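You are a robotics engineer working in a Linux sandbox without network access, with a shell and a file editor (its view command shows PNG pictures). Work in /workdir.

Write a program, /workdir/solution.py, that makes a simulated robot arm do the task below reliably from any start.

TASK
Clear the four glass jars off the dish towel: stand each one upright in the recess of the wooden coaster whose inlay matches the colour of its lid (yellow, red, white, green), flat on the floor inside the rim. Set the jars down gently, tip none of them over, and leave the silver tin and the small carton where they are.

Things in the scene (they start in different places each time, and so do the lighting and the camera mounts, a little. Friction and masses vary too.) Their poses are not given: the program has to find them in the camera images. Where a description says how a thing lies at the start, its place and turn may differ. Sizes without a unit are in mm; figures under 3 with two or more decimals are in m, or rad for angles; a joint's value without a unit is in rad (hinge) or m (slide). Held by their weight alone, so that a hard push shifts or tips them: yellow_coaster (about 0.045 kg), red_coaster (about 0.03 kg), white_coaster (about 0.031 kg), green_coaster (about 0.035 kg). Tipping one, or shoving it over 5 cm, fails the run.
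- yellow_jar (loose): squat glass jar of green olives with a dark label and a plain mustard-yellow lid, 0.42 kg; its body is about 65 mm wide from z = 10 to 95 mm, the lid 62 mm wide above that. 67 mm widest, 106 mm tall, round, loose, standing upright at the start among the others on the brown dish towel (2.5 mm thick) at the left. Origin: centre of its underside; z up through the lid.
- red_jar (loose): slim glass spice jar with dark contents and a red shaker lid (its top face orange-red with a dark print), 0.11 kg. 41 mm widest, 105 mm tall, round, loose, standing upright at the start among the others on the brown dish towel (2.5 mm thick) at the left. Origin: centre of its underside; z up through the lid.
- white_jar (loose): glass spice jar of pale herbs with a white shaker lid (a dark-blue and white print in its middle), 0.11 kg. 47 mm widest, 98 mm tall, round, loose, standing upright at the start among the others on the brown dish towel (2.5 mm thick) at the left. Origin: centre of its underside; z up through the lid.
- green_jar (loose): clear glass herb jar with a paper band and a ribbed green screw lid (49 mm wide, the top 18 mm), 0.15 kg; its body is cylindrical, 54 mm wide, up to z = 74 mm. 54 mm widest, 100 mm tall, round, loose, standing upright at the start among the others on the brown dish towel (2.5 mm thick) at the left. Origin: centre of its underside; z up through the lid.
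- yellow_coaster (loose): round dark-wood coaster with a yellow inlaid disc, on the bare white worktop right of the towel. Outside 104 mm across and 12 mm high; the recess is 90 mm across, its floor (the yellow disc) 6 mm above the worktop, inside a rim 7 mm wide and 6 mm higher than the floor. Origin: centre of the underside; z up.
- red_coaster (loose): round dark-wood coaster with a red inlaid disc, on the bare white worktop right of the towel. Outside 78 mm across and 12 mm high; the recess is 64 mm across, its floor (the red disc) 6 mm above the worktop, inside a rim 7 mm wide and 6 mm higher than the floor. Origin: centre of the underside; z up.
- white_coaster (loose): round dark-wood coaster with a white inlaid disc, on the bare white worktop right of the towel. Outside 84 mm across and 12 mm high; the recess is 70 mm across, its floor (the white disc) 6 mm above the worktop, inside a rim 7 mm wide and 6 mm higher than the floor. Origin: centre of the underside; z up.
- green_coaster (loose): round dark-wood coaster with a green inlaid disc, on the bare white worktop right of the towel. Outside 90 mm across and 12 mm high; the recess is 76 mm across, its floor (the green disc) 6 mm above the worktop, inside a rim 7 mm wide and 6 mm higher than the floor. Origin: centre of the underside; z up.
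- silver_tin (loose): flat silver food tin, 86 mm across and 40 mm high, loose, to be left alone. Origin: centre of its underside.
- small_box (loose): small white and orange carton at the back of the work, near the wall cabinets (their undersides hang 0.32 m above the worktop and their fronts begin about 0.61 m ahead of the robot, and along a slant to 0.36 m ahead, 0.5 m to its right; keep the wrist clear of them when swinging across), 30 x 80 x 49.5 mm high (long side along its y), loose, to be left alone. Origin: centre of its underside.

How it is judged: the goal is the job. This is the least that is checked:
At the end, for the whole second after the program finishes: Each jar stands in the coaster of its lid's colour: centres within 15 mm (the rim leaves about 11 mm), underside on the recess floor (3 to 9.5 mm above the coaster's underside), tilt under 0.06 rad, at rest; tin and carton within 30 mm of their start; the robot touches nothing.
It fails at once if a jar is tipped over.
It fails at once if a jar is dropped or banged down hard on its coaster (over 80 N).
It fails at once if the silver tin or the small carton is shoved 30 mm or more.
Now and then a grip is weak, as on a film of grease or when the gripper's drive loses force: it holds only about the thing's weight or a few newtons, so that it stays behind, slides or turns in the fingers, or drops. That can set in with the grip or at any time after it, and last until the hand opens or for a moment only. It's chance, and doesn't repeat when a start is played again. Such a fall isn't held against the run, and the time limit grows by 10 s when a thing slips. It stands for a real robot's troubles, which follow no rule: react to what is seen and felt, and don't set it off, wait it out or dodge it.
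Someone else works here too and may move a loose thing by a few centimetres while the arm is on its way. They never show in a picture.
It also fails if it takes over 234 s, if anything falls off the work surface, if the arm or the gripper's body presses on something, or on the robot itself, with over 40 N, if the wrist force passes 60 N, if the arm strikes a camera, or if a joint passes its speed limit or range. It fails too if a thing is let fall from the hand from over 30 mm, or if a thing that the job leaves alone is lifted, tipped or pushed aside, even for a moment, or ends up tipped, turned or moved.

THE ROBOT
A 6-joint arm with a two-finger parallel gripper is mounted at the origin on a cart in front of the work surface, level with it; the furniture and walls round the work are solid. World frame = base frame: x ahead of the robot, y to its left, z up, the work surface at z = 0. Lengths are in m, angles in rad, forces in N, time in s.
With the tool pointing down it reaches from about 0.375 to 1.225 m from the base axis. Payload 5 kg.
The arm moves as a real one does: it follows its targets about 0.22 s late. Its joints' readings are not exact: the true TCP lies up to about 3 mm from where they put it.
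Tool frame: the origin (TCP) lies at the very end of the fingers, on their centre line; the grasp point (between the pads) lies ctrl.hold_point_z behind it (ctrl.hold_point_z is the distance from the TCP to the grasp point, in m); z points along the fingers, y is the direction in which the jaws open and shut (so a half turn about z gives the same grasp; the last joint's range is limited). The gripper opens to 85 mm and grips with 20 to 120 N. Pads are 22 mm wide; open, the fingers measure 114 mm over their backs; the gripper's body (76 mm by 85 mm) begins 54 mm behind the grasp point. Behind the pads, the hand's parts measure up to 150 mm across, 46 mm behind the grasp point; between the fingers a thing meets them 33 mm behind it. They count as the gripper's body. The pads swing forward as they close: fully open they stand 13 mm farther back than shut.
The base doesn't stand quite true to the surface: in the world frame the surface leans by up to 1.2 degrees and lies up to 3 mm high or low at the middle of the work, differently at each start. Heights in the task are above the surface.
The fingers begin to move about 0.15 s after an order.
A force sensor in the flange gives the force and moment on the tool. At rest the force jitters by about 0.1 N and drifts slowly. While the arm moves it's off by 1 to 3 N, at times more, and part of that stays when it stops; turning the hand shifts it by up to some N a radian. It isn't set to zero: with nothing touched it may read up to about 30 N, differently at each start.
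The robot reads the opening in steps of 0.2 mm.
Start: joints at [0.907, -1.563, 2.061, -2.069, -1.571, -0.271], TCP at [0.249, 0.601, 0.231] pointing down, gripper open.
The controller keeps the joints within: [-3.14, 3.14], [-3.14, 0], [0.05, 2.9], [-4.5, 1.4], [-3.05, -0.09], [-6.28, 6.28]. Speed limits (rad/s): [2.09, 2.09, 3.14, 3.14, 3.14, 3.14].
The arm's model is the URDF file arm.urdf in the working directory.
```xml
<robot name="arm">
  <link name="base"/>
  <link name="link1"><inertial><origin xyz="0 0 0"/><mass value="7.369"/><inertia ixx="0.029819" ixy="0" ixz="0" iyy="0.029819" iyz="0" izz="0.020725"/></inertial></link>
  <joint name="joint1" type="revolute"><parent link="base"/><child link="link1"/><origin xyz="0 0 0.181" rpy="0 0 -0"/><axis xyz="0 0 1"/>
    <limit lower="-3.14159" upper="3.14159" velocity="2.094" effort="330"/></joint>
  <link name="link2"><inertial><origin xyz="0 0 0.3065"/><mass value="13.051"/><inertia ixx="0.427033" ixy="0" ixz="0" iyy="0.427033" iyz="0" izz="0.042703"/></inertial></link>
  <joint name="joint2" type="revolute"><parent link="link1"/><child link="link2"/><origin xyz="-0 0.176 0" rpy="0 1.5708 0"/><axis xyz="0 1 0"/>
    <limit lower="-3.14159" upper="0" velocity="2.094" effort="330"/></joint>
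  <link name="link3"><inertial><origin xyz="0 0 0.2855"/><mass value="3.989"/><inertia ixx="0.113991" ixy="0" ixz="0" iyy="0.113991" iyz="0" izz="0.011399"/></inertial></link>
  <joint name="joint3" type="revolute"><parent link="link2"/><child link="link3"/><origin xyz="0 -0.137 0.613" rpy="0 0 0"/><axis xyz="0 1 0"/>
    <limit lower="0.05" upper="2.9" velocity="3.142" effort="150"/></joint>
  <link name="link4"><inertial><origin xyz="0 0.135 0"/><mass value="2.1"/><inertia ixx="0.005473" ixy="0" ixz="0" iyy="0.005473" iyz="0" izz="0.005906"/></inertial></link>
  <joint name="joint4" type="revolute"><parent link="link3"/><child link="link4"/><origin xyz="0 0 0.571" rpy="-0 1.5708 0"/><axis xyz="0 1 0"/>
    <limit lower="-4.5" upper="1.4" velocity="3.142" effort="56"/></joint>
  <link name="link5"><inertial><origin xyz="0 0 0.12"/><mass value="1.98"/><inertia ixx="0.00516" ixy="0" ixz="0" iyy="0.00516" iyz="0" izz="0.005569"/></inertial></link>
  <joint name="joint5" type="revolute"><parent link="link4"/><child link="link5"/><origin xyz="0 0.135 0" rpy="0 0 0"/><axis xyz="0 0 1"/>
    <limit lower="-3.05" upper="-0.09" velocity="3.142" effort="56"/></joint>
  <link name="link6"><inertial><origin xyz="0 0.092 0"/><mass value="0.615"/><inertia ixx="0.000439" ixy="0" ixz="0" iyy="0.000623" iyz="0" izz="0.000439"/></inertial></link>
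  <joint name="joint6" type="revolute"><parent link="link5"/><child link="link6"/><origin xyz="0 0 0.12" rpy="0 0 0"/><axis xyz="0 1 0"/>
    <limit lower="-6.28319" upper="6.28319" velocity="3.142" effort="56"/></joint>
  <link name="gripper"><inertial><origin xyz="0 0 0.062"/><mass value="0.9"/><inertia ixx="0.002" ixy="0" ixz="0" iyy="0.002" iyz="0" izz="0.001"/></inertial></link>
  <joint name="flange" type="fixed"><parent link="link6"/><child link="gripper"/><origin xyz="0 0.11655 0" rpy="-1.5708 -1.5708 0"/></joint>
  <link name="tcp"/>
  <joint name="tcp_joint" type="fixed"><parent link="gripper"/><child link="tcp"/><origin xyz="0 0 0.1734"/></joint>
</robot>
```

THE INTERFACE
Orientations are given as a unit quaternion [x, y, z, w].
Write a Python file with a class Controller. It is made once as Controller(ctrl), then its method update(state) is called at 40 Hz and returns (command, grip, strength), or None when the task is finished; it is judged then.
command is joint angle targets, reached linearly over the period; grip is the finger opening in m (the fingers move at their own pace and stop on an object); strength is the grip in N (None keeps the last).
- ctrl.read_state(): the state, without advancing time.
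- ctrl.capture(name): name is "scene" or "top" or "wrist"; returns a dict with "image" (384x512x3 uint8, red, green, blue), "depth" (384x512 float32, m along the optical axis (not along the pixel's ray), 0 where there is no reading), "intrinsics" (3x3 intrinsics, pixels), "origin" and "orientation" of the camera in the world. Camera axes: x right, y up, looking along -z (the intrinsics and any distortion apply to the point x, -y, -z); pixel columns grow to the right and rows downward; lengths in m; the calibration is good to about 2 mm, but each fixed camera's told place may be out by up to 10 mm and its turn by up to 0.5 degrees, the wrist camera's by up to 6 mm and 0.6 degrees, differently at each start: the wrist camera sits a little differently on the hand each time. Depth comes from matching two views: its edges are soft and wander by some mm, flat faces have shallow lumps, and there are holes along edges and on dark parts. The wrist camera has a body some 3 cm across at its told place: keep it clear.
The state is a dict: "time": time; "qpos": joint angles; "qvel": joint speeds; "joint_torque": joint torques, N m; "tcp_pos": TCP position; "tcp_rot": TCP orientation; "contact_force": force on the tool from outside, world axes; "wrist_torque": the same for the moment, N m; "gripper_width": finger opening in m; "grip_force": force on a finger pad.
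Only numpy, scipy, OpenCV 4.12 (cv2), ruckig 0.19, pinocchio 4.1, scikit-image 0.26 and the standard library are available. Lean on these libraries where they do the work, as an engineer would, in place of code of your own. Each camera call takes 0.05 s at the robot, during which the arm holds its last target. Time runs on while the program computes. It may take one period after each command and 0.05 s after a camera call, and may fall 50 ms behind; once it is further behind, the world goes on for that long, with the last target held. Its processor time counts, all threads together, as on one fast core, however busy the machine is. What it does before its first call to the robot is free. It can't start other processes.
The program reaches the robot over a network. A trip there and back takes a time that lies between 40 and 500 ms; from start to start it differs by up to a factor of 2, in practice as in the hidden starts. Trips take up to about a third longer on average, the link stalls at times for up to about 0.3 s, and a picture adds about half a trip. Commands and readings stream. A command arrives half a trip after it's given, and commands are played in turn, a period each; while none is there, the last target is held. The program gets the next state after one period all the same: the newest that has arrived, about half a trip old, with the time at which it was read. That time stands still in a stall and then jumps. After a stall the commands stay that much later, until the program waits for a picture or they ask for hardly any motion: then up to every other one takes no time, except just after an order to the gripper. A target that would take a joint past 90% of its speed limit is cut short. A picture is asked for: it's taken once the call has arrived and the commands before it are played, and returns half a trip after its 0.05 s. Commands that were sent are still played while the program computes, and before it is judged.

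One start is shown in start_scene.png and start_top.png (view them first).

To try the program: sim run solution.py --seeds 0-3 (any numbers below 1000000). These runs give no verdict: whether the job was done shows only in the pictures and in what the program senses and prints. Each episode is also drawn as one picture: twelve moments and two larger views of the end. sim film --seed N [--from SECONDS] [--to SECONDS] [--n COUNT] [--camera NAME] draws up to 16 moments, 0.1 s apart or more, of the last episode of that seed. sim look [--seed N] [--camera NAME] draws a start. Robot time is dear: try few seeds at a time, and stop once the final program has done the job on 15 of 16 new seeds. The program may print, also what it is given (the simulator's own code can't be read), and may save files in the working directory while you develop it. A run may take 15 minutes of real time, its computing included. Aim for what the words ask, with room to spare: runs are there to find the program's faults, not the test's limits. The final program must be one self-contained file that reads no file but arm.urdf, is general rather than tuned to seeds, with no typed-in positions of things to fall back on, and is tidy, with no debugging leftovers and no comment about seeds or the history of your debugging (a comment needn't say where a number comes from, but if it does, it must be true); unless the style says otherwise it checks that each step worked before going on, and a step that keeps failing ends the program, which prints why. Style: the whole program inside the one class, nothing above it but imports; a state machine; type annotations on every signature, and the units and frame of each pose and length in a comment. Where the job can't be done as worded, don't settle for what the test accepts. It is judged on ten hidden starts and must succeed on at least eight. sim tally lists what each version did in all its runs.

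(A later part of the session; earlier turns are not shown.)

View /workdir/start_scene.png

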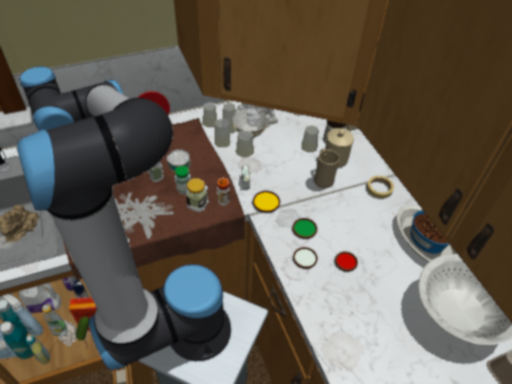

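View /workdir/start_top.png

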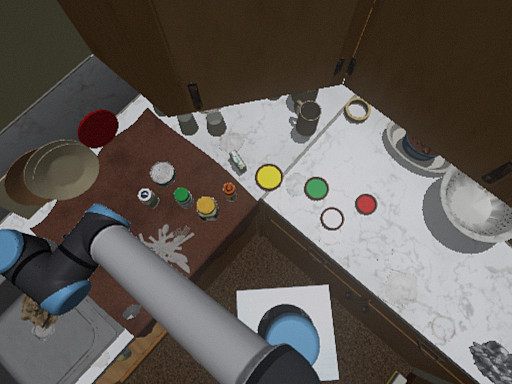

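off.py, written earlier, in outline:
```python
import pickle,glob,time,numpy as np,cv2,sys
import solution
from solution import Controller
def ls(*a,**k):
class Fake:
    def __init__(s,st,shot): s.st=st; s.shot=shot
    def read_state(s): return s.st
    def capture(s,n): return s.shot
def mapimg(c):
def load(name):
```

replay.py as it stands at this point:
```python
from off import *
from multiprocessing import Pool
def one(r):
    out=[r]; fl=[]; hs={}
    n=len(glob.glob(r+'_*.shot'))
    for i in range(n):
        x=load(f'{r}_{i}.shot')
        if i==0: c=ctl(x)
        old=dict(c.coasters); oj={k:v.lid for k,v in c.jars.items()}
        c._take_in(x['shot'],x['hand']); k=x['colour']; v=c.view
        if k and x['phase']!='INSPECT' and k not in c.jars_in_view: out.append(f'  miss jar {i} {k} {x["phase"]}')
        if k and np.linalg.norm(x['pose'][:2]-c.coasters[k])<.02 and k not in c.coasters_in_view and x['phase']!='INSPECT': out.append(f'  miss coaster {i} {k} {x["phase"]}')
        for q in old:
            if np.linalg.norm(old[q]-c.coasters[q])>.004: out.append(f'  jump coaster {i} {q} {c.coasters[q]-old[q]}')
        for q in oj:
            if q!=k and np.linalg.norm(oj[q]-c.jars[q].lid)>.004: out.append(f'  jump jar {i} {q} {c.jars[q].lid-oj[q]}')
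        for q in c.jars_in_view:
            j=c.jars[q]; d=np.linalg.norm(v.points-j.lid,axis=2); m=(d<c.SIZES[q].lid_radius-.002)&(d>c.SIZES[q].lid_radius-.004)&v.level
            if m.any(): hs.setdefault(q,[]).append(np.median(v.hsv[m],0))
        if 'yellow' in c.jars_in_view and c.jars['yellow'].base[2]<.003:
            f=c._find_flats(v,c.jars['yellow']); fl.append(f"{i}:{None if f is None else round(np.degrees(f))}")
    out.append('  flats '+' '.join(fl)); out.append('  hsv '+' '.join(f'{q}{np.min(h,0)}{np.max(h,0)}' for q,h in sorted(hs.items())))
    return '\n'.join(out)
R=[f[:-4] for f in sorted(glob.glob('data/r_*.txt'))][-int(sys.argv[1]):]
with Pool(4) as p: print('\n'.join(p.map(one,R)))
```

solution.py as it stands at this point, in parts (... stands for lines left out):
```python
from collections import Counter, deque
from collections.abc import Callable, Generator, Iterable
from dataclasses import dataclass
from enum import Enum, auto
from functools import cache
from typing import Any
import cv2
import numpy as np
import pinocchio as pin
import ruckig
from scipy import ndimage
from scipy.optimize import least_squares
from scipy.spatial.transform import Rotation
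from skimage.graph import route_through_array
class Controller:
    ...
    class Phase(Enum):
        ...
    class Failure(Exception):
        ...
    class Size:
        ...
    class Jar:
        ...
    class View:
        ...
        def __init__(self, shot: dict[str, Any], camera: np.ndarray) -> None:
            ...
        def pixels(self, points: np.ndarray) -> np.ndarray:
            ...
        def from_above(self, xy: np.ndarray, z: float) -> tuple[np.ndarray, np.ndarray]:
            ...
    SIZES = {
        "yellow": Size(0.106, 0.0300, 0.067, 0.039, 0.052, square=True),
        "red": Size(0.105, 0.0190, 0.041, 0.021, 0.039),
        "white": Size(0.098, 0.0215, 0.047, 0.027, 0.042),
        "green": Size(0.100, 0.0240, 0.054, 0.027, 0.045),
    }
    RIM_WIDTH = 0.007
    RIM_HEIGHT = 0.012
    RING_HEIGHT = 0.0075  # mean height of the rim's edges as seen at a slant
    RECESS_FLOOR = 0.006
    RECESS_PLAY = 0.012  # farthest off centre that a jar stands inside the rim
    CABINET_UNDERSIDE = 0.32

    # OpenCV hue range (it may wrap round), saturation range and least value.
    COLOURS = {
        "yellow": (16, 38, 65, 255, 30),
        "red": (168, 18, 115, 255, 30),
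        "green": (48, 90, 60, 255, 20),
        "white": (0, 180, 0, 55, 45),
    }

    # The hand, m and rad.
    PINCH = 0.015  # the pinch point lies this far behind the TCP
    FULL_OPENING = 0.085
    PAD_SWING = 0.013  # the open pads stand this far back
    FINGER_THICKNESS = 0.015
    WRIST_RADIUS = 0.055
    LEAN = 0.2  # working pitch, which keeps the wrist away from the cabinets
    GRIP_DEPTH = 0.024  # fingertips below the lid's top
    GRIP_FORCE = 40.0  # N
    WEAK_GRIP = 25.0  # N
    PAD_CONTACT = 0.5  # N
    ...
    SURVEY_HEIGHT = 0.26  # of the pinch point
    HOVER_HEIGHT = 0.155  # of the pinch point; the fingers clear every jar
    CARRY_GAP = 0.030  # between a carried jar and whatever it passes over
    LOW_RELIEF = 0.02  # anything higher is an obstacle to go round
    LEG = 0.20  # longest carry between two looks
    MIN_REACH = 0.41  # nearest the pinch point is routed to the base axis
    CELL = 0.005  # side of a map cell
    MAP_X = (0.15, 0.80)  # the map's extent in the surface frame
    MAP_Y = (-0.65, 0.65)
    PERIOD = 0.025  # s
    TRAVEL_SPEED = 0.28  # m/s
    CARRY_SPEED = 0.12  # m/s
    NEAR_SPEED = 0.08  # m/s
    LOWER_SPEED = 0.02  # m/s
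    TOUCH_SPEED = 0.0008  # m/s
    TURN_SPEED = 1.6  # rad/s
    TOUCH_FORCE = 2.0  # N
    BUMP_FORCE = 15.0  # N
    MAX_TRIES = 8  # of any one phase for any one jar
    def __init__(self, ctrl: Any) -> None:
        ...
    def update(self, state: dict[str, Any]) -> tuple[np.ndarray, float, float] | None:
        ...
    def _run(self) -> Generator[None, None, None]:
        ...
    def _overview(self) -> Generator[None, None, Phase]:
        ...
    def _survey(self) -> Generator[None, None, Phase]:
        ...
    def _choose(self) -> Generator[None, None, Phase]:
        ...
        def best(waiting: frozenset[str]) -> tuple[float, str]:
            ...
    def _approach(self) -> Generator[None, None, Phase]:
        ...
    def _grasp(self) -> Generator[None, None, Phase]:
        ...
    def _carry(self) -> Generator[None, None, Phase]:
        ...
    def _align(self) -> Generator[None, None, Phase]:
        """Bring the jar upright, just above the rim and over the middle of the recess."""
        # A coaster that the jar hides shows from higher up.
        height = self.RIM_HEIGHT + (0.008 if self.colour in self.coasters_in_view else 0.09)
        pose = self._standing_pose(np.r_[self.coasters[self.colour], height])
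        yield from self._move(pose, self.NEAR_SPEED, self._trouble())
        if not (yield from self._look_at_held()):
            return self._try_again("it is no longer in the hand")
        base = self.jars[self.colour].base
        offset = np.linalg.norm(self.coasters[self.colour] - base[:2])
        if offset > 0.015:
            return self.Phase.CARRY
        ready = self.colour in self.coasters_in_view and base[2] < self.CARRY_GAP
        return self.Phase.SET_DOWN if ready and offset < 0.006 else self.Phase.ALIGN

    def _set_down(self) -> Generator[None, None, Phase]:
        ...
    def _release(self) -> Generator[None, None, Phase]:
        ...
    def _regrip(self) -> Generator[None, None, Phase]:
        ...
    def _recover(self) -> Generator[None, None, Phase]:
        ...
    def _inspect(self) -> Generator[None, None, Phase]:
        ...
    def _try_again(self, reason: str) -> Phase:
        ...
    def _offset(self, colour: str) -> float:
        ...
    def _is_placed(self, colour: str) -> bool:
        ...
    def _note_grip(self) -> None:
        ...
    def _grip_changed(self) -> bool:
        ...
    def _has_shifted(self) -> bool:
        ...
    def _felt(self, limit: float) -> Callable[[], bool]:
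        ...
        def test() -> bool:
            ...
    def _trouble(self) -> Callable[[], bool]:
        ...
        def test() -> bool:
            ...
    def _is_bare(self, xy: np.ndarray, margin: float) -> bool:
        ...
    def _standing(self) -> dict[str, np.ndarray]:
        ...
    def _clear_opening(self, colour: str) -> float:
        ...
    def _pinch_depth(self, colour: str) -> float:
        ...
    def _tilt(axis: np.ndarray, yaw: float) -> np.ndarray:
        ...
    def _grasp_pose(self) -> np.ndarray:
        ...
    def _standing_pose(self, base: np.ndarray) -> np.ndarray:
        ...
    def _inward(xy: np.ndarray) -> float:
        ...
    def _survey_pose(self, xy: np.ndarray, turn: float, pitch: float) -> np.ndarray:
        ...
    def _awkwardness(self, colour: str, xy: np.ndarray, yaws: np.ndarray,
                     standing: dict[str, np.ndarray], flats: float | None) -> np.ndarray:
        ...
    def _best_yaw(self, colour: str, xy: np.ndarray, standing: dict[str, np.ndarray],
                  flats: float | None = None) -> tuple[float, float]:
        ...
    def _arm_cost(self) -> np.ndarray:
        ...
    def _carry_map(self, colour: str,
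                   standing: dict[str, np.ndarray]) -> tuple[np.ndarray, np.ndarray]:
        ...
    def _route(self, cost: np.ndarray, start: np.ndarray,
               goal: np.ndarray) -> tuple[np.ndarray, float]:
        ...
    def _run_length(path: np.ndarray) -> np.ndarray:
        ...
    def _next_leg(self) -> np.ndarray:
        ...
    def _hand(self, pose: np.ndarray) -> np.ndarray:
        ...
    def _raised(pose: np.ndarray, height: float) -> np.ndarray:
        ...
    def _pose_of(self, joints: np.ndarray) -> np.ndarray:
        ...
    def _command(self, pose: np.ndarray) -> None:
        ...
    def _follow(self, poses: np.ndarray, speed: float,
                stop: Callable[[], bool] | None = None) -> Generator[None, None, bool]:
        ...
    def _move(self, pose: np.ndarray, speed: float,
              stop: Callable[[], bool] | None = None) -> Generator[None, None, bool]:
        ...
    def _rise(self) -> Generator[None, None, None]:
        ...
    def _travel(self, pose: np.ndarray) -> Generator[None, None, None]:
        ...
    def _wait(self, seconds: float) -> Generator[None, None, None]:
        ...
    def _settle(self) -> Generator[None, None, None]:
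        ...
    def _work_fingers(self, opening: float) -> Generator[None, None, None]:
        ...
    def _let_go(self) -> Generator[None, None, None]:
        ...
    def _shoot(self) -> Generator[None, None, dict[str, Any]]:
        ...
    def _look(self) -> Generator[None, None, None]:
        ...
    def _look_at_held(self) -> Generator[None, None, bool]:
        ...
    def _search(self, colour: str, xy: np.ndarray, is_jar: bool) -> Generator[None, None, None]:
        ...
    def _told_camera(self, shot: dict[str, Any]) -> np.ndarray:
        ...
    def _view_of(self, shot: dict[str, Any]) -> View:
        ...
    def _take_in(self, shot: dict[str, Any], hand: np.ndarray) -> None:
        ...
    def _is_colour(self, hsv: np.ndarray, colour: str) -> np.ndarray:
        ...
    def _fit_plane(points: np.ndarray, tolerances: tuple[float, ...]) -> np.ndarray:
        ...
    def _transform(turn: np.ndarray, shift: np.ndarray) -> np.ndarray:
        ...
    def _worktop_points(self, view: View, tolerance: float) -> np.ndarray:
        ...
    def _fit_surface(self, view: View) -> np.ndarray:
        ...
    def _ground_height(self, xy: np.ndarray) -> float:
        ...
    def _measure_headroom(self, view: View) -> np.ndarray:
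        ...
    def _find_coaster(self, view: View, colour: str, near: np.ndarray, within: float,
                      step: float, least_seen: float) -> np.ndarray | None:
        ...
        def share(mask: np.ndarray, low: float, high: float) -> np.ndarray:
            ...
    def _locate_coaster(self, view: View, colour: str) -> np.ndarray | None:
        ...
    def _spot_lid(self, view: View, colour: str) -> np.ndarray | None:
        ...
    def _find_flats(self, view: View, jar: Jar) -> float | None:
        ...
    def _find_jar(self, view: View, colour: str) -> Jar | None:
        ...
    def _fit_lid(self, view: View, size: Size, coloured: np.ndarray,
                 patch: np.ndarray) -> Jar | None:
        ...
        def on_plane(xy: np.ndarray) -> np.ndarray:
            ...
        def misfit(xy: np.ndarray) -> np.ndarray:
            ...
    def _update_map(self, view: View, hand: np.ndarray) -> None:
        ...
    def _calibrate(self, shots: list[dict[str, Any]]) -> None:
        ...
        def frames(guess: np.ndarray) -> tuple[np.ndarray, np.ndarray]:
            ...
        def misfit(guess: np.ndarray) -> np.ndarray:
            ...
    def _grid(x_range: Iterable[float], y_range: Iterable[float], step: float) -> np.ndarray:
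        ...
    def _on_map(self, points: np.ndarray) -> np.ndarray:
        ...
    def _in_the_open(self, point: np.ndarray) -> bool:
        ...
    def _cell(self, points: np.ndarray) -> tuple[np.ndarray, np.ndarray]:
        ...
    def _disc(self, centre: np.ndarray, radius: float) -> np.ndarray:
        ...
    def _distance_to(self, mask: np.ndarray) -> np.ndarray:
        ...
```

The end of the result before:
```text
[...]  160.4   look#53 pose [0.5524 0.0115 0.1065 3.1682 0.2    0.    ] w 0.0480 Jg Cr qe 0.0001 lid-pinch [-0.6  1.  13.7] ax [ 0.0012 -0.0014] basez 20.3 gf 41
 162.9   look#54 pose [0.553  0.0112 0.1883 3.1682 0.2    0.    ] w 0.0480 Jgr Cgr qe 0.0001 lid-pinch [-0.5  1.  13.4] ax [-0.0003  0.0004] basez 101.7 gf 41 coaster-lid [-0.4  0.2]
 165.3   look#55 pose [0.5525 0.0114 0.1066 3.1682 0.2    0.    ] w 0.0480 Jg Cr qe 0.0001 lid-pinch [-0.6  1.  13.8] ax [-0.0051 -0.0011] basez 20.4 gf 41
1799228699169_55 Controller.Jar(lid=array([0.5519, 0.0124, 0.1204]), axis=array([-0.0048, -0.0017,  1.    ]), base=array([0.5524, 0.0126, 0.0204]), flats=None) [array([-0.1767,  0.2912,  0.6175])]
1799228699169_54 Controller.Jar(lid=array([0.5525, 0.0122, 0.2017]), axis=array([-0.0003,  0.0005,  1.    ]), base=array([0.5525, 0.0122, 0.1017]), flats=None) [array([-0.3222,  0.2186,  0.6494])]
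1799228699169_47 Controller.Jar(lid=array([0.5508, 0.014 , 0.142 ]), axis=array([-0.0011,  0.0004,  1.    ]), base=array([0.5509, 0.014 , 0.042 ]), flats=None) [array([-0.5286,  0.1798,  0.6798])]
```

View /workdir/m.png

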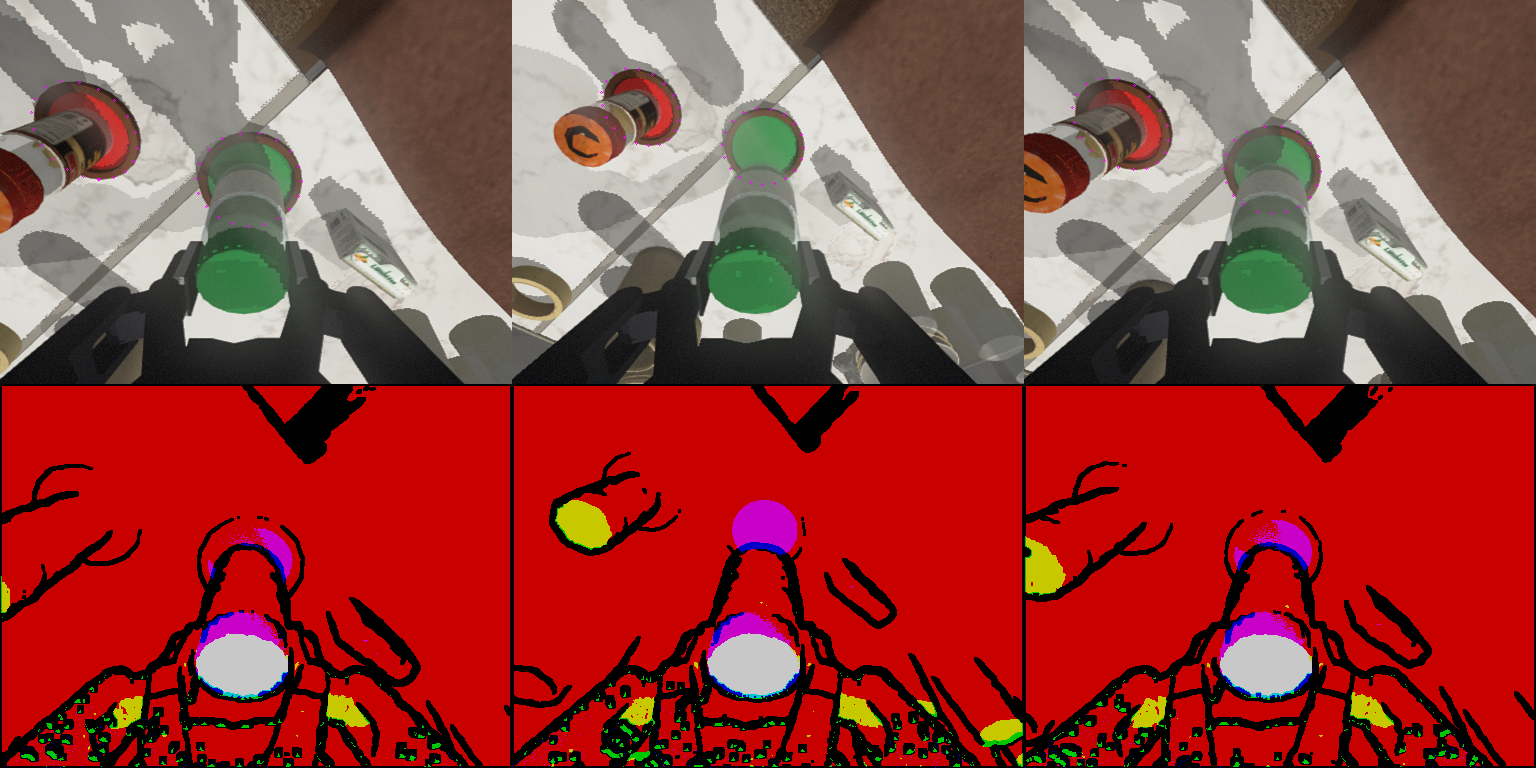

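```bash
cd /workdir; md5sum solution.py; python - <<'E'
from off import *
for n in (55,54,47):
    x=load(f'data/r_1799228699169_{n}.shot'); c=ctl(x); v=c._view_of(x['shot']); p=x['coasters']['green']
    a=np.linspace(np.pi/2,3*np.pi/2,13)
    print(n)
    for r in (.031,.0415,.051):
        xy=(p+r*np.c_[np.cos(a),np.sin(a)])[None]; hsv,h=v.from_above(xy,.0075)
        print(' r',r,'H',hsv[0,:,0],'S',hsv[0,:,1],'V',hsv[0,:,2],'h',(h[0]*1e3).round())
E
grep -n -A42 'def _find_coaster' solution.py
```

```text
264ca431becac112028876e4ea76f7e9  solution.py
55
 r 0.031 H [63 63 65 64 65 60 59 59 60 57 53 54 60] S [ 94 103 113 111 113  62  56  53  50  53  45  41  49] V [152 151 153 151 147 103 109 106 102 105 102 100  93] h [6. 6. 6. 5. 5. 6. 6. 6. 6. 6. 6. 5. 6.]
 r 0.0415 H [11 12 12 11 10 11 16 19 18 16 17 11 12] S [78 84 92 97 97 87 44 36 44 44 39 53 84] V [108 106 114 113 113 106  98  98  99  99 105  92 106] h [11. 12. 12. 11. 11. 11. 10. 11. 11. 11. 10. 11. 11.]
 r 0.051 H [30 26 21 21 26 25 22 19 21 23 21 18 21] S [ 6  8  8  8  8 10 25 14 13 16 12 12 29] V [224 225 225 225 224 149 111 147 135 147 147 216 140] h [-0. -1. -1. -1. -1. -1.  1. -1. -0. -0. -1. -0.  1.]
54
 r 0.031 H [66 66 65 66 65 65 66 64 61 61 61 61 61] S [123 128 123 124 126 120 121 107  80  75  79  76  82] V [154 151 154 150 148 151 148 150 153 154 152 154 149] h [6. 6. 6. 6. 6. 5. 6. 6. 6. 6. 7. 6. 6.]
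 r 0.0415 H [13 13 11 12 11 12 13 11 20 17 15 16 17] S [ 91  93  91 101 101  96  96  82  41  52  56  55  55] V [107 104 115 114 116 111 114 115 112 128 128 130 131] h [11. 11. 11. 11. 12. 10. 11. 11.  9. 11. 11. 10. 11.]
 r 0.051 H [25 23 21 20 19 18 27 23 21 20 24 21 21] S [ 7  9  8  7  9  8 23 15 18 15 12 16 25] V [227 229 228 228 227 151 110 150 145 153 205 208 163] h [-1. -1. -1. -1.  0. -1.  0. -1. -1. -0. -1. -0.  0.]
47
 r 0.031 H [64 64 65 64 65 62 59 59 59 59 59 53 62] S [100 112 115 118 113  72  58  56  57  53  51  42  72] V [151 153 155 151 149 103 110 109 108 105 105 103 127] h [5. 6. 5. 5. 6. 5. 5. 6. 6. 5. 5. 5. 5.]
 r 0.0415 H [12 13 11 11 10 12 14 20 14 12 17 14 11] S [82 87 95 95 93 90 48 30 38 37 39 41 70] V [109 108 113 110 107 102  90 103 101 103 105 107 105] h [11. 11. 11. 11. 11. 11. 10. 10.  9. 11. 11. 11. 11.]
 r 0.051 H [23 21 23 20 25 25 23 30 24 23 22 23 19] S [ 9  8  9  7  7 10 20 11 18 14 14 16 25] V [226 227 227 226 225 158 115 145 139 146 200 213 144] h [-1. -1. -0. -1. -0. -1.  1. -0. -1. -1. -1. -0.  0.]
855:    def _find_coaster(self, view: View, colour: str, near: np.ndarray, within: float,
856-                      step: float, least_seen: float) -> np.ndarray | None:
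857-        """xy (m) of a thin dark ring round a coloured disc.
858-
859-        The search covers a square of half side within (m) about near (xy, m) in steps
860-        of step (m). A ring of which less than the part least_seen shows is marked down.
861-        """
862-        outer = self.SIZES[colour].coaster_radius
863-        inner = outer - self.RIM_WIDTH
864-        span = np.array([-1, 1]) * (within + outer)
865-        xy = self._grid(near[0] + span, near[1] + span, step)
866-        hsv, height = view.from_above(xy, self.RING_HEIGHT)
867-        visible = abs(height) < 0.025
868-        inlay = self._is_colour(hsv, colour) & visible
869-        if inlay.sum() * step ** 2 < 3e-4:
870-            return None
871-        light = np.log(hsv[..., 2].astype(np.float32) + 5)
872-        size = 2 * round(1.5 * self.RIM_WIDTH / step) + 1
873-        dark = cv2.morphologyEx(light, cv2.MORPH_BLACKHAT, np.ones((size, size)))
874-        dark = np.minimum(dark / 0.3, 1)
875-        half = round(outer / step) + 1
876-        radius = step * np.hypot(*np.mgrid[-half:half + 1, -half:half + 1])
877-
878-        def share(mask: np.ndarray, low: float, high: float) -> np.ndarray:
879-            """The part of a ring from radius low to high (m) about each cell that is set."""
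880-            ring = np.clip(np.minimum(radius - low, high - radius) / step + 0.5, 0, 1)
881-            return cv2.filter2D(mask.astype(np.float32), -1, ring / ring.sum(),
882-                                borderType=cv2.BORDER_CONSTANT)
883-
884-        rim_seen = np.maximum(share(visible, inner, outer), least_seen)
885-        rim = share(dark * visible, inner, outer) / rim_seen
886-        band = (inner - 0.010, inner - 0.004)
887-        filled = share(inlay, *band) / np.maximum(share(visible, *band), 0.3)
888-        score = rim * np.minimum(filled / 0.6, 1)
889-        if score.max() < 0.78:
890-            return None
891-        peak = xy[np.unravel_index(np.argmax(score), score.shape)]
892-        weight = np.maximum(score - 0.85 * score.max(), 0) * (abs(xy - peak).max(axis=2) < 0.006)
893-        return np.tensordot(weight, xy, 2) / weight.sum()
894-
895-    def _locate_coaster(self, view: View, colour: str) -> np.ndarray | None:
896-        """xy (m) of a coaster in a wrist view. A new place takes more evidence than the old."""
897-        known = self.coasters.get(colour)
```

```bash
cd /workdir; cp solution.py prev.py; python - <<'E'
s=open('solution.py').read()
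def rep(a,b):
    global s
    assert s.count(a)==1,a
    s=s.replace(a,b)
rep('''        dark = cv2.morphologyEx(light, cv2.MORPH_BLACKHAT, np.ones((size, size)))
        dark = np.minimum(dark / 0.3, 1)
''','''        kernel = np.ones((size, size))
        dark = cv2.morphologyEx(light, cv2.MORPH_BLACKHAT, kernel) / 0.3
        # Glare can wash out the rim's colour, but not its height.
        proud = cv2.morphologyEx(np.where(visible, height, 0), cv2.MORPH_TOPHAT, kernel) / 0.002 - 1
        ridge = np.clip(np.maximum(dark, proud), 0, 1)
''')
rep("share(dark * visible, inner, outer)","share(ridge * visible, inner, outer)")
rep("xy (m) of a thin dark ring round a coloured disc.","xy (m) of a thin ring, dark or raised, round a coloured disc.")
rep("(16, 38, 65, 255, 30)","(16, 38, 45, 255, 30)")
rep("(168, 18, 115, 255, 30)","(168, 18, 70, 255, 30)")
rep("(48, 90, 60, 255, 20)","(45, 90, 35, 255, 20)")
rep('''        # A coaster that the jar hides shows from higher up.
        height = self.RIM_HEIGHT + (0.008 if self.colour in self.coasters_in_view else 0.09)
''','''        sighted = self.colour in self.coasters_in_view
        height = self.RIM_HEIGHT + (0.008 if sighted else 0.09)  # Higher up, the jar hides less.
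''')
rep('''        ready = self.colour in self.coasters_in_view and base[2] < self.CARRY_GAP
        return self.Phase.SET_DOWN if ready and offset < 0.006 else self.Phase.ALIGN''','''        ready = sighted and base[2] < self.CARRY_GAP and offset < 0.006
        return self.Phase.SET_DOWN if ready else self.Phase.ALIGN''')
open('solution.py','w').write(s)
r=open('replay.py').read()
if 'VEIL' not in r:
    r=r.replace("        if i==0: c=ctl(x)","        import os\n        if os.environ.get('VEIL'): x['shot']['image']=(x['shot']['image']*.72+62).astype(np.uint8)\n        if i==0: c=ctl(x)")
    r=r.replace("-old[q]) >.004","").replace("if np.linalg.norm(old[q]-c.coasters[q])>.004","if i>5 and np.linalg.norm(old[q]-c.coasters[q])>.007").replace("for f in sorted(glob.glob('data/r_*.txt'))]","for f in sorted(glob.glob('data/r_*.txt')) if 'INJECT' not in open(f).read()]")
    open('replay.py','w').write(r)
E
export OMP_NUM_THREADS=1
echo plain; python replay.py 22 | grep -E 'miss|jump'; echo veil; VEIL=1 python replay.py 22 | grep -E 'miss|jump' | awk '{print $1,$2,$4}' | sort | uniq -c
python - <<'E'
from off import *
import prev
for f in sorted(glob.glob('data/t_*')):
    st,sh=pickle.load(open(f,'rb')); c=Controller(Fake(st,sh)); list(c._overview()); p=prev.Controller(Fake(st,sh)); list(p._overview())
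    print(len(c.coasters),round(max(np.linalg.norm(c.coasters[k]-p.coasters[k]) for k in c.coasters)*1e3,1),round(np.linalg.norm(c.jar_area-p.jar_area)*1e3),end=' | ')
E
```

```text
plain
  jump coaster 46 white [0.0031 0.0077]
  jump coaster 22 white [-0.0052  0.0061]
  jump coaster 24 white [ 0.0045 -0.0065]
  jump coaster 27 green [0.015  0.0034]
  jump jar 1 yellow [-0.0177 -0.0271  0.0001]
  jump coaster 35 red [-0.0043  0.0061]
  jump coaster 19 green [-0.0067  0.0043]
  jump coaster 21 green [ 0.0062 -0.0055]
  jump coaster 20 red [ 0.0058 -0.0041]
  jump coaster 7 red [-0.0059  0.005 ]
  jump jar 6 yellow [-0.0214  0.0141 -0.0006]
  jump coaster 9 yellow [-0.0082 -0.0023]
  jump jar 45 white [-0.0006 -0.004   0.001 ]
  jump jar 6 yellow [-0.0333 -0.0156  0.0001]
  jump jar 1 yellow [0.0191 0.0172 0.0001]
  jump coaster 42 white [ 0.0051 -0.0052]
veil
      3 jump coaster green
      2 jump coaster red
      4 jump coaster white
      1 jump jar white
      4 jump jar yellow
      1 miss jar red
4 442.3 1 | 4 439.8 2 | 4 343.9 1 | 4 418.6 2 | 4 430.9 2 | 4 287.8 1 | 4 416.9 2 | 4 441.1 2 | 4 286.7 1 | 4 437.6 2 | 4 450.5 1 | 4 438.5 2 | 4 364.2 2 | 4 485.5 3 | 4 433.9 1 | 4 467.4 2 | 4 452.8 2 | 4 398.9 2 | 4 366.3 2 | 4 298.3 2 | 4 396.3 1 | 4 440.0 2 | 4 434.9 3 | 4 386.8 3 | 4 308.5 2 | 4 450.9 2 | 4 451.3 2 | 4 487.0 2 | 4 416.7 2 | 4 424.8 1 |
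```

```bash
cd /workdir; python - <<'E'
s=open('solution.py').read()
a=s.index("        dark = cv2.morphologyEx(light, cv2.MORPH_BLACKHAT, kernel)"); b=s.index("        half = round(outer / step)")
s=s[:a]+'''        ridge = cv2.morphologyEx(light, cv2.MORPH_BLACKHAT, kernel) / 0.3
        if view.camera[2, 3] < 0.6:  # From close by, depth shows a rim that glare washes out.
            proud = cv2.morphologyEx(np.where(visible, height, 0), cv2.MORPH_TOPHAT, kernel)
            ridge = np.maximum(ridge, proud / 0.002 - 1)
        ridge = np.minimum(ridge, 1)
'''+s[b:]
open('solution.py','w').write(s)
E
cat > tops.py <<'E'
from off import *
import prev
for veil in (0,1):
  for f in sorted(glob.glob('data/t_*')):
    st,sh=pickle.load(open(f,'rb')); p=prev.Controller(Fake(st,sh)); list(p._overview())
    if veil: sh['image']=(sh['image']*.85+30).astype(np.uint8)
    c=Controller(Fake(st,sh)); list(c._overview())
    d={k:np.linalg.norm(c.coasters[k]-p.coasters[k])*1e3 for k in c.coasters}; k=max(d,key=d.get)
    print(len(c.coasters),k[0],round(d[k],1),round(np.linalg.norm(c.jar_area-p.jar_area)*1e3),end=' | ')
  print('\n')
E
python tops.py; OMP_NUM_THREADS=1 VEIL=1 python replay.py 22 | grep -E '^data|miss' | grep -B1 miss
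```

```text
4 y 0.0 1 | 4 y 0.0 2 | 4 y 0.0 1 | 4 y 0.0 2 | 4 y 0.0 2 | 4 y 0.0 1 | 4 y 0.0 2 | 4 y 0.0 2 | 4 y 0.0 1 | 4 y 0.0 2 | 4 y 0.0 1 | 4 y 0.0 2 | 4 y 0.0 2 | 4 y 0.0 3 | 4 y 0.0 1 | 4 y 0.0 2 | 4 y 0.0 2 | 4 y 0.0 2 | 4 y 0.0 2 | 4 y 0.0 2 | 4 y 0.0 1 | 4 y 0.0 2 | 4 y 0.0 3 | 4 y 0.0 3 | 4 y 0.0 2 | 4 y 0.0 2 | 4 y 0.0 2 | 4 y 0.0 2 | 4 y 0.0 2 | 4 y 0.0 1 | 

4 g 0.2 30 | 4 w 0.1 1 | 4 y 0.2 61 | 4 r 0.2 23 | 4 g 0.1 57 | 4 r 0.1 29 | 4 g 0.3 38 | 4 w 0.1 51 | 4 y 0.2 0 | 4 g 0.2 18 | 4 y 0.2 40 | 4 w 0.1 19 | 4 r 0.3 0 | 4 g 0.1 31 | 4 y 0.2 2 | 4 r 0.2 30 | 4 y 0.2 29 | 4 g 0.2 61 | 4 r 0.1 0 | 4 y 0.3 21 | 4 y 0.1 40 | 4 y 0.3 36 | 4 w 0.2 28 | 4 g 0.2 52 | 4 g 0.2 34 | 4 g 0.1 25 | 4 g 0.2 1 | 4 w 0.1 47 | 4 y 0.1 33 | 4 y 0.2 25 | 

data/r_1799225063130
  miss jar 42 red RELEASE
```

```bash
cd /workdir; md5sum solution.py; awk 'length>100{print "long line",FNR}' solution.py; sim run solution.py --seeds 301,105,400-405
```

```text
7c8849616686c36db47d5b80d0eaac99  solution.py
seed 301: ran (150.85 s, 1.78 s of it while the program computed)
  peaks (forces smoothed over 0.04 s; joint_speed as a share of its limit): {'wrist_N': 17.9, 'joint_speed': 0.52}; upsets: ['yellow_jar was moved 23 mm at 49.4 s']
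  printed:
    Trying the yellow jar again: it is no longer in the hand.
    All four jars stand in their coasters. Off centre: yellow 1.5 mm, red 1.0 mm, white 1.4 mm, green 1.0 mm.
seed 105: ran (157.43 s, 1.24 s of it while the program computed)
  peaks (forces smoothed over 0.04 s; joint_speed as a share of its limit): {'wrist_N': 14.33, 'joint_speed': 0.52}; upsets: ['yellow_jar was moved 29 mm at 20.8 s']
  printed:
    The yellow jar is slipping: setting it down to grip it afresh.
    All four jars stand in their coasters. Off centre: yellow 1.3 mm, red 2.2 mm, white 1.4 mm, green 0.3 mm.
seed 400: ran (129.87 s, 1.33 s of it while the program computed)
  peaks (forces smoothed over 0.04 s; joint_speed as a share of its limit): {'wrist_N': 12.21, 'joint_speed': 0.52}
  printed:
    All four jars stand in their coasters. Off centre: yellow 0.8 mm, red 0.4 mm, white 1.6 mm, green 1.3 mm.
seed 401: ran (122.13 s, 1.14 s of it while the program computed)
  peaks (forces smoothed over 0.04 s; joint_speed as a share of its limit): {'wrist_N': 14.06, 'joint_speed': 0.52}; upsets: ['yellow_jar was moved 19 mm at 20.9 s']
  printed:
    All four jars stand in their coasters. Off centre: yellow 1.8 mm, red 0.7 mm, white 3.4 mm, green 1.3 mm.
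seed 402: ran (153.37 s, 1.72 s of it while the program computed)
  peaks (forces smoothed over 0.04 s; joint_speed as a share of its limit): {'wrist_N': 11.77, 'joint_speed': 0.52}; upsets: ['yellow_jar was moved 20 mm at 3.6 s']
  printed:
    All four jars stand in their coasters. Off centre: yellow 0.3 mm, red 0.7 mm, white 1.2 mm, green 3.9 mm.
seed 403: ran (127.96 s, 1.6 s of it while the program computed)
  peaks (forces smoothed over 0.04 s; joint_speed as a share of its limit): {'wrist_N': 15.47, 'joint_speed': 0.52}; upsets: ['yellow_jar was moved 28 mm at 19.6 s']
  printed:
    All four jars stand in their coasters. Off centre: yellow 1.5 mm, red 2.5 mm, white 0.6 mm, green 2.6 mm.
seed 404: ran (124.05 s, 1.82 s of it while the program computed)
  peaks (forces smoothed over 0.04 s; joint_speed as a share of its limit): {'wrist_N': 13.18, 'joint_speed': 0.51}; upsets: ['yellow_jar was moved 27 mm at 18.6 s']
  printed:
    All four jars stand in their coasters. Off centre: yellow 2.1 mm, red 2.0 mm, white 1.1 mm, green 1.2 mm.
seed 405: ran (161.46 s, 1.88 s of it while the program computed)
  peaks (forces smoothed over 0.04 s; joint_speed as a share of its limit): {'wrist_N': 12.16, 'joint_speed': 0.52}
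  printed:
    The red jar is slipping: setting it down to grip it afresh.
    The green jar is slipping: setting it down to grip it afresh.
    All four jars stand in their coasters. Off centre: yellow 3.4 mm, red 0.8 mm, white 2.0 mm, green 2.2 mm.
seed 105 drawn, picture: /workdir/pics/film_89_105.png
seed 301 drawn, picture: /workdir/pics/film_89_301.png
seed 400 drawn, picture: /workdir/pics/film_89_400.png
seed 401 drawn, picture: /workdir/pics/film_89_401.png
seed 402 drawn, picture: /workdir/pics/film_89_402.png
seed 403 drawn, picture: /workdir/pics/film_89_403.png
seed 404 drawn, picture: /workdir/pics/film_89_404.png
seed 405 drawn, picture: /workdir/pics/film_89_405.png
8 run
```

```bash
cd /workdir; sim run solution.py --seeds 406-415
```

```text
seed 406: ran (145.45 s, 1.39 s of it while the program computed)
  peaks (forces smoothed over 0.04 s; joint_speed as a share of its limit): {'wrist_N': 9.74, 'joint_speed': 0.53}
  printed:
    All four jars stand in their coasters. Off centre: yellow 0.7 mm, red 1.6 mm, white 3.3 mm, green 4.4 mm.
seed 407: ran (140.8 s, 2.42 s of it while the program computed)
  peaks (forces smoothed over 0.04 s; joint_speed as a share of its limit): {'wrist_N': 14.56, 'joint_speed': 0.53}
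  printed:
    All four jars stand in their coasters. Off centre: yellow 1.1 mm, red 1.5 mm, white 0.4 mm, green 0.4 mm.
seed 408: ran (153.55 s, 1.25 s of it while the program computed)
  peaks (forces smoothed over 0.04 s; joint_speed as a share of its limit): {'wrist_N': 13.92, 'joint_speed': 0.53}; upsets: ['yellow_jar was moved 26 mm at 3.1 s']
  printed:
    All four jars stand in their coasters. Off centre: yellow 0.7 mm, red 0.7 mm, white 0.7 mm, green 3.7 mm.
seed 409: ran (138.89 s, 2.29 s of it while the program computed)
  peaks (forces smoothed over 0.04 s; joint_speed as a share of its limit): {'wrist_N': 13.23, 'joint_speed': 0.53}
  printed:
    All four jars stand in their coasters. Off centre: yellow 0.7 mm, red 4.5 mm, white 1.3 mm, green 5.9 mm.
seed 410: ran (158.33 s, 1.86 s of it while the program computed)
  peaks (forces smoothed over 0.04 s; joint_speed as a share of its limit): {'wrist_N': 13.7, 'joint_speed': 0.53}
  printed:
    The white jar is slipping: setting it down to grip it afresh.
    All four jars stand in their coasters. Off centre: yellow 1.0 mm, red 0.4 mm, white 1.8 mm, green 1.6 mm.
seed 411: ran (119.85 s, 1.6 s of it while the program computed)
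  peaks (forces smoothed over 0.04 s; joint_speed as a share of its limit): {'wrist_N': 13.74, 'joint_speed': 0.54}; upsets: ['yellow_jar was moved 29 mm at 21.2 s']
  printed:
    All four jars stand in their coasters. Off centre: yellow 0.8 mm, red 0.7 mm, white 1.9 mm, green 1.4 mm.
seed 412: ran (130.15 s, 2.02 s of it while the program computed)
  peaks (forces smoothed over 0.04 s; joint_speed as a share of its limit): {'wrist_N': 12.61, 'joint_speed': 0.51}
  printed:
    All four jars stand in their coasters. Off centre: yellow 1.4 mm, red 5.8 mm, white 2.2 mm, green 2.8 mm.
seed 413: ran (142.27 s, 1.72 s of it while the program computed)
  peaks (forces smoothed over 0.04 s; joint_speed as a share of its limit): {'wrist_N': 12.61, 'joint_speed': 0.52}; upsets: ['yellow_jar was moved 29 mm at 19.5 s']
  printed:
    The yellow jar is slipping: setting it down to grip it afresh.
    All four jars stand in their coasters. Off centre: yellow 1.2 mm, red 0.7 mm, white 0.6 mm, green 1.5 mm.
seed 414: ran (162.92 s, 1.42 s of it while the program computed)
  peaks (forces smoothed over 0.04 s; joint_speed as a share of its limit): {'wrist_N': 13.5, 'joint_speed': 0.53}
  printed:
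    The green jar is slipping: setting it down to grip it afresh.
    The white jar is slipping: setting it down to grip it afresh.
    All four jars stand in their coasters. Off centre: yellow 2.2 mm, red 0.6 mm, white 0.6 mm, green 1.1 mm.
seed 415: ran (131.67 s, 1.8 s of it while the program computed)
  peaks (forces smoothed over 0.04 s; joint_speed as a share of its limit): {'wrist_N': 13.64, 'joint_speed': 0.51}
  printed:
    All four jars stand in their coasters. Off centre: yellow 2.7 mm, red 1.4 mm, white 2.0 mm, green 0.8 mm.
seed 406 drawn, picture: /workdir/pics/film_99_406.png
seed 407 drawn, picture: /workdir/pics/film_99_407.png
seed 408 drawn, picture: /workdir/pics/film_99_408.png
seed 409 drawn, picture: /workdir/pics/film_99_409.png
seed 410 drawn, picture: /workdir/pics/film_99_410.png
seed 411 drawn, picture: /workdir/pics/film_99_411.png
seed 412 drawn, picture: /workdir/pics/film_99_412.png
seed 413 drawn, picture: /workdir/pics/film_99_413.png
seed 414 drawn, picture: /workdir/pics/film_99_414.png
seed 415 drawn, picture: /workdir/pics/film_99_415.png
10 run
```

```bash
cd /workdir; python - <<'E'
import cv2,numpy as np,glob,ast
ims=[]
for s in range(400,416):
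    im=cv2.imread(glob.glob(f'pics/film_*_{s}.png')[0])[675:,600:][90:330,120:500].copy(); cv2.putText(im,str(s),(3,16),0,.6,(0,255,255),2); ims.append(im)
cv2.imwrite('m.png',np.vstack([np.hstack(ims[i:i+4]) for i in range(0,16,4)]))
t=ast.parse(open('solution.py').read())
print({type(n).__name__ for n in t.body},sum(isinstance(n,ast.ClassDef) for n in t.body))
print('unannotated',[n.name for n in ast.walk(t) if isinstance(n,ast.FunctionDef) and (n.returns is None or any(a.annotation is None and a.arg!='self' for a in n.args.args))],'lambdas',sum(isinstance(n,ast.Lambda) for n in ast.walk(t)))
src=open('solution.py').read(); print('unused',[n.name for n in ast.walk(t) if isinstance(n,ast.FunctionDef) and src.count(n.name)<2])
E
grep -niE 'seed|debug|pickle|open\(' solution.py; md5sum solution.py; sim tally | tail -15
```

View /workdir/m.png

View /workdir/pics/film_99_409.png

```text
{'ImportFrom', 'Import', 'ClassDef'} 1
unannotated [] lambdas 0
unused []
923:            if (self._in_the_open(centre) and abs(centre[2] - size.height) < 0.025
957:            if jar is not None and self._in_the_open(jar.lid):
1080:    def _in_the_open(self, point: np.ndarray) -> bool:
7c8849616686c36db47d5b80d0eaac99  solution.py
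versions 1-4: 10 runs
version 5, dev.py: 8 runs, on seeds 10-17; peak wrist force 20 N, highest fall 0 mm, largest shift of a thing to be left alone 0 mm
version 6, dev.py: 8 runs, on seeds 14,16,20-25; peak wrist force 18 N, highest fall 0 mm, largest shift of a thing to be left alone 0 mm
version 7, dev2.py: 2 runs, on seeds 21-22; peak wrist force 16 N, highest fall 870 mm, largest shift of a thing to be left alone 0 mm
version 8, dev2.py: 1 runs, on seeds 21; peak wrist force 8 N, highest fall 0 mm, largest shift of a thing to be left alone 0 mm
version 9, dev2.py: 2 runs, on seeds 21-22; peak wrist force 17 N, highest fall 30 mm, largest shift of a thing to be left alone 0 mm
version 10, dev2.py: 2 runs, on seeds 21-22; peak wrist force 16 N, highest fall 30 mm, largest shift of a thing to be left alone 0 mm
version 11, solution.py: 8 runs, on seeds 100-107; peak wrist force 19 N, highest fall 0 mm, largest shift of a thing to be left alone 0 mm
version 12, dev.py: 1 runs, on seeds 105; peak wrist force 1 N, highest fall 0 mm, largest shift of a thing to be left alone 0 mm
version 13, probe.py: 30 runs, on seeds 105,200-228; peak wrist force 0 N, highest fall 0 mm, largest shift of a thing to be left alone 0 mm
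version 14, solution.py: 8 runs, on seeds 300-307; peak wrist force 16 N, highest fall 0 mm, largest shift of a thing to be left alone 0 mm
version 15, dev.py: 1 runs, on seeds 301; peak wrist force 12 N, highest fall 0 mm, largest shift of a thing to be left alone 0 mm
version 16, solution.py as it stands: 18 runs, on seeds 105,301,400-415; peak wrist force 18 N, highest fall 18 mm, largest shift of a thing to be left alone 0 mm
```

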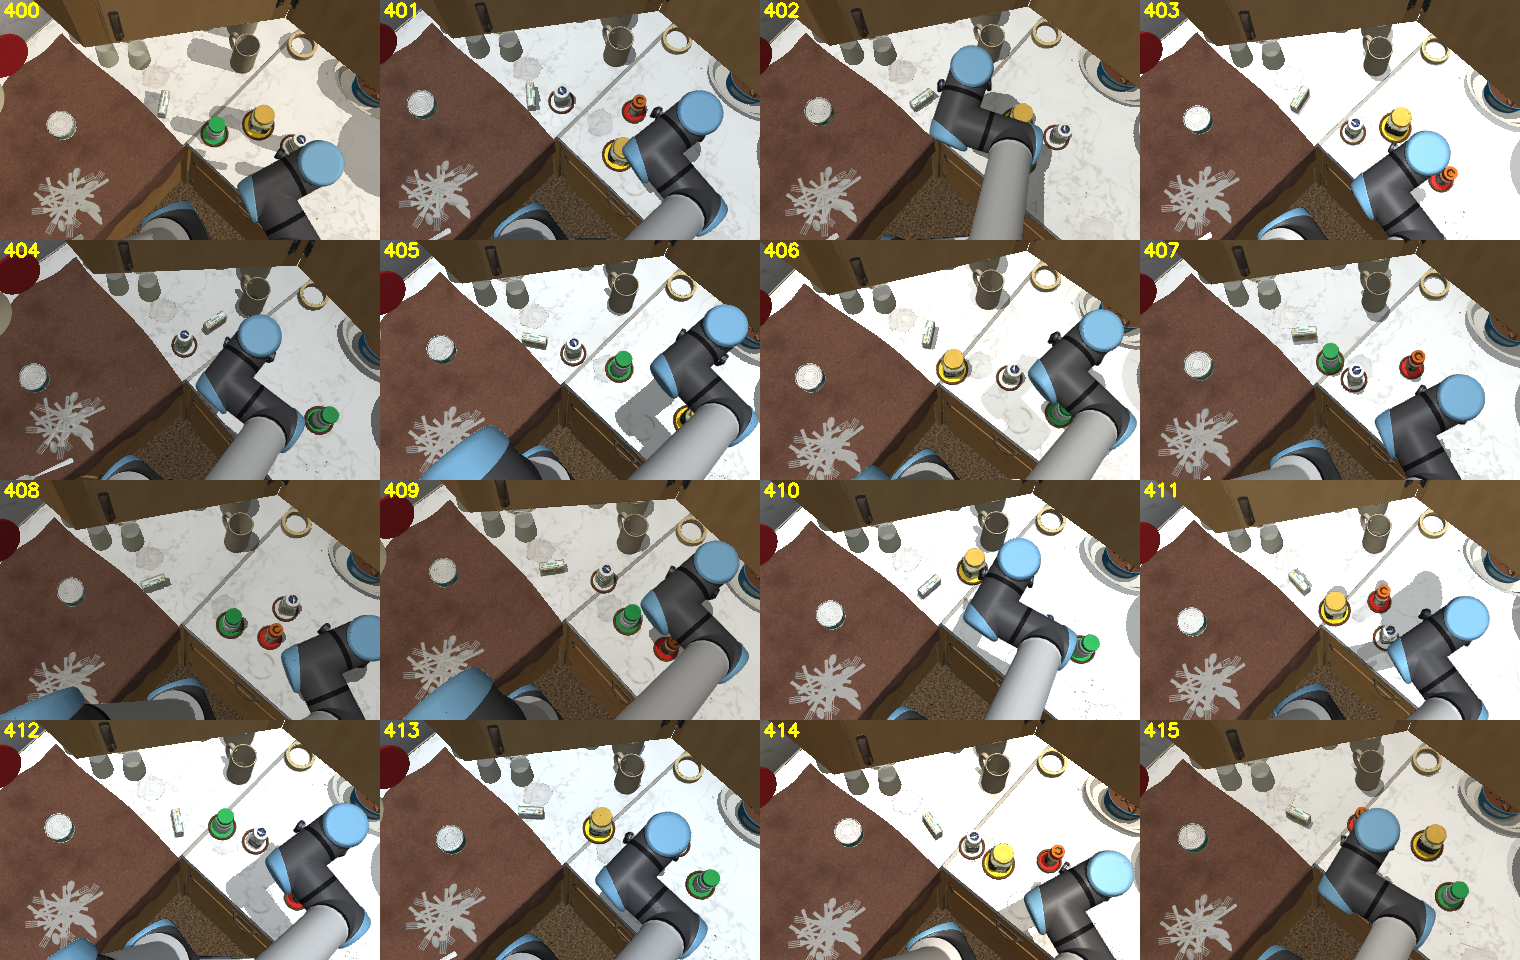

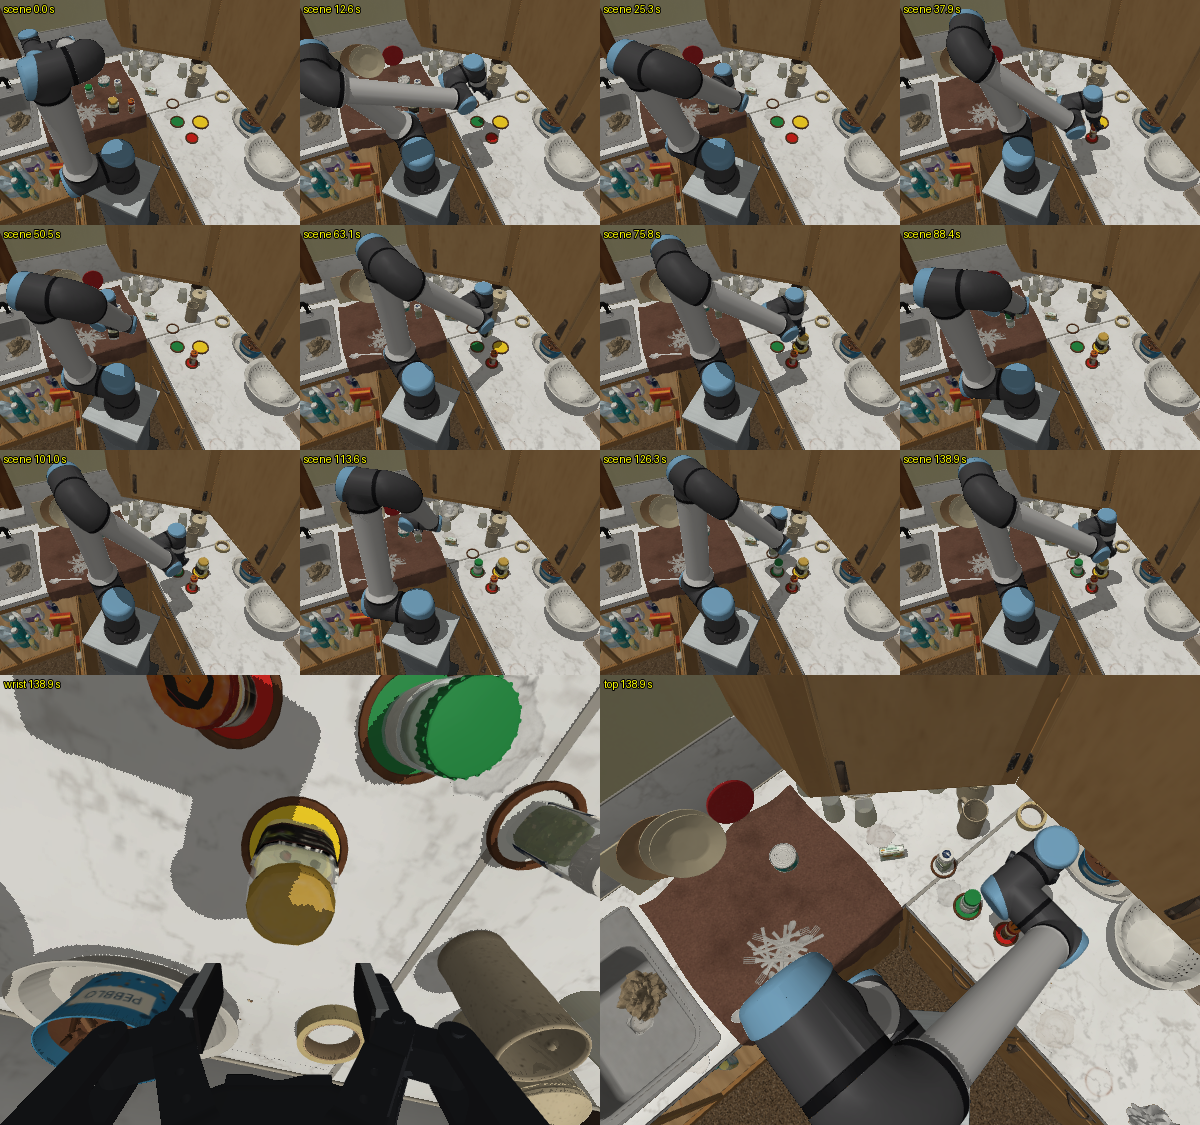

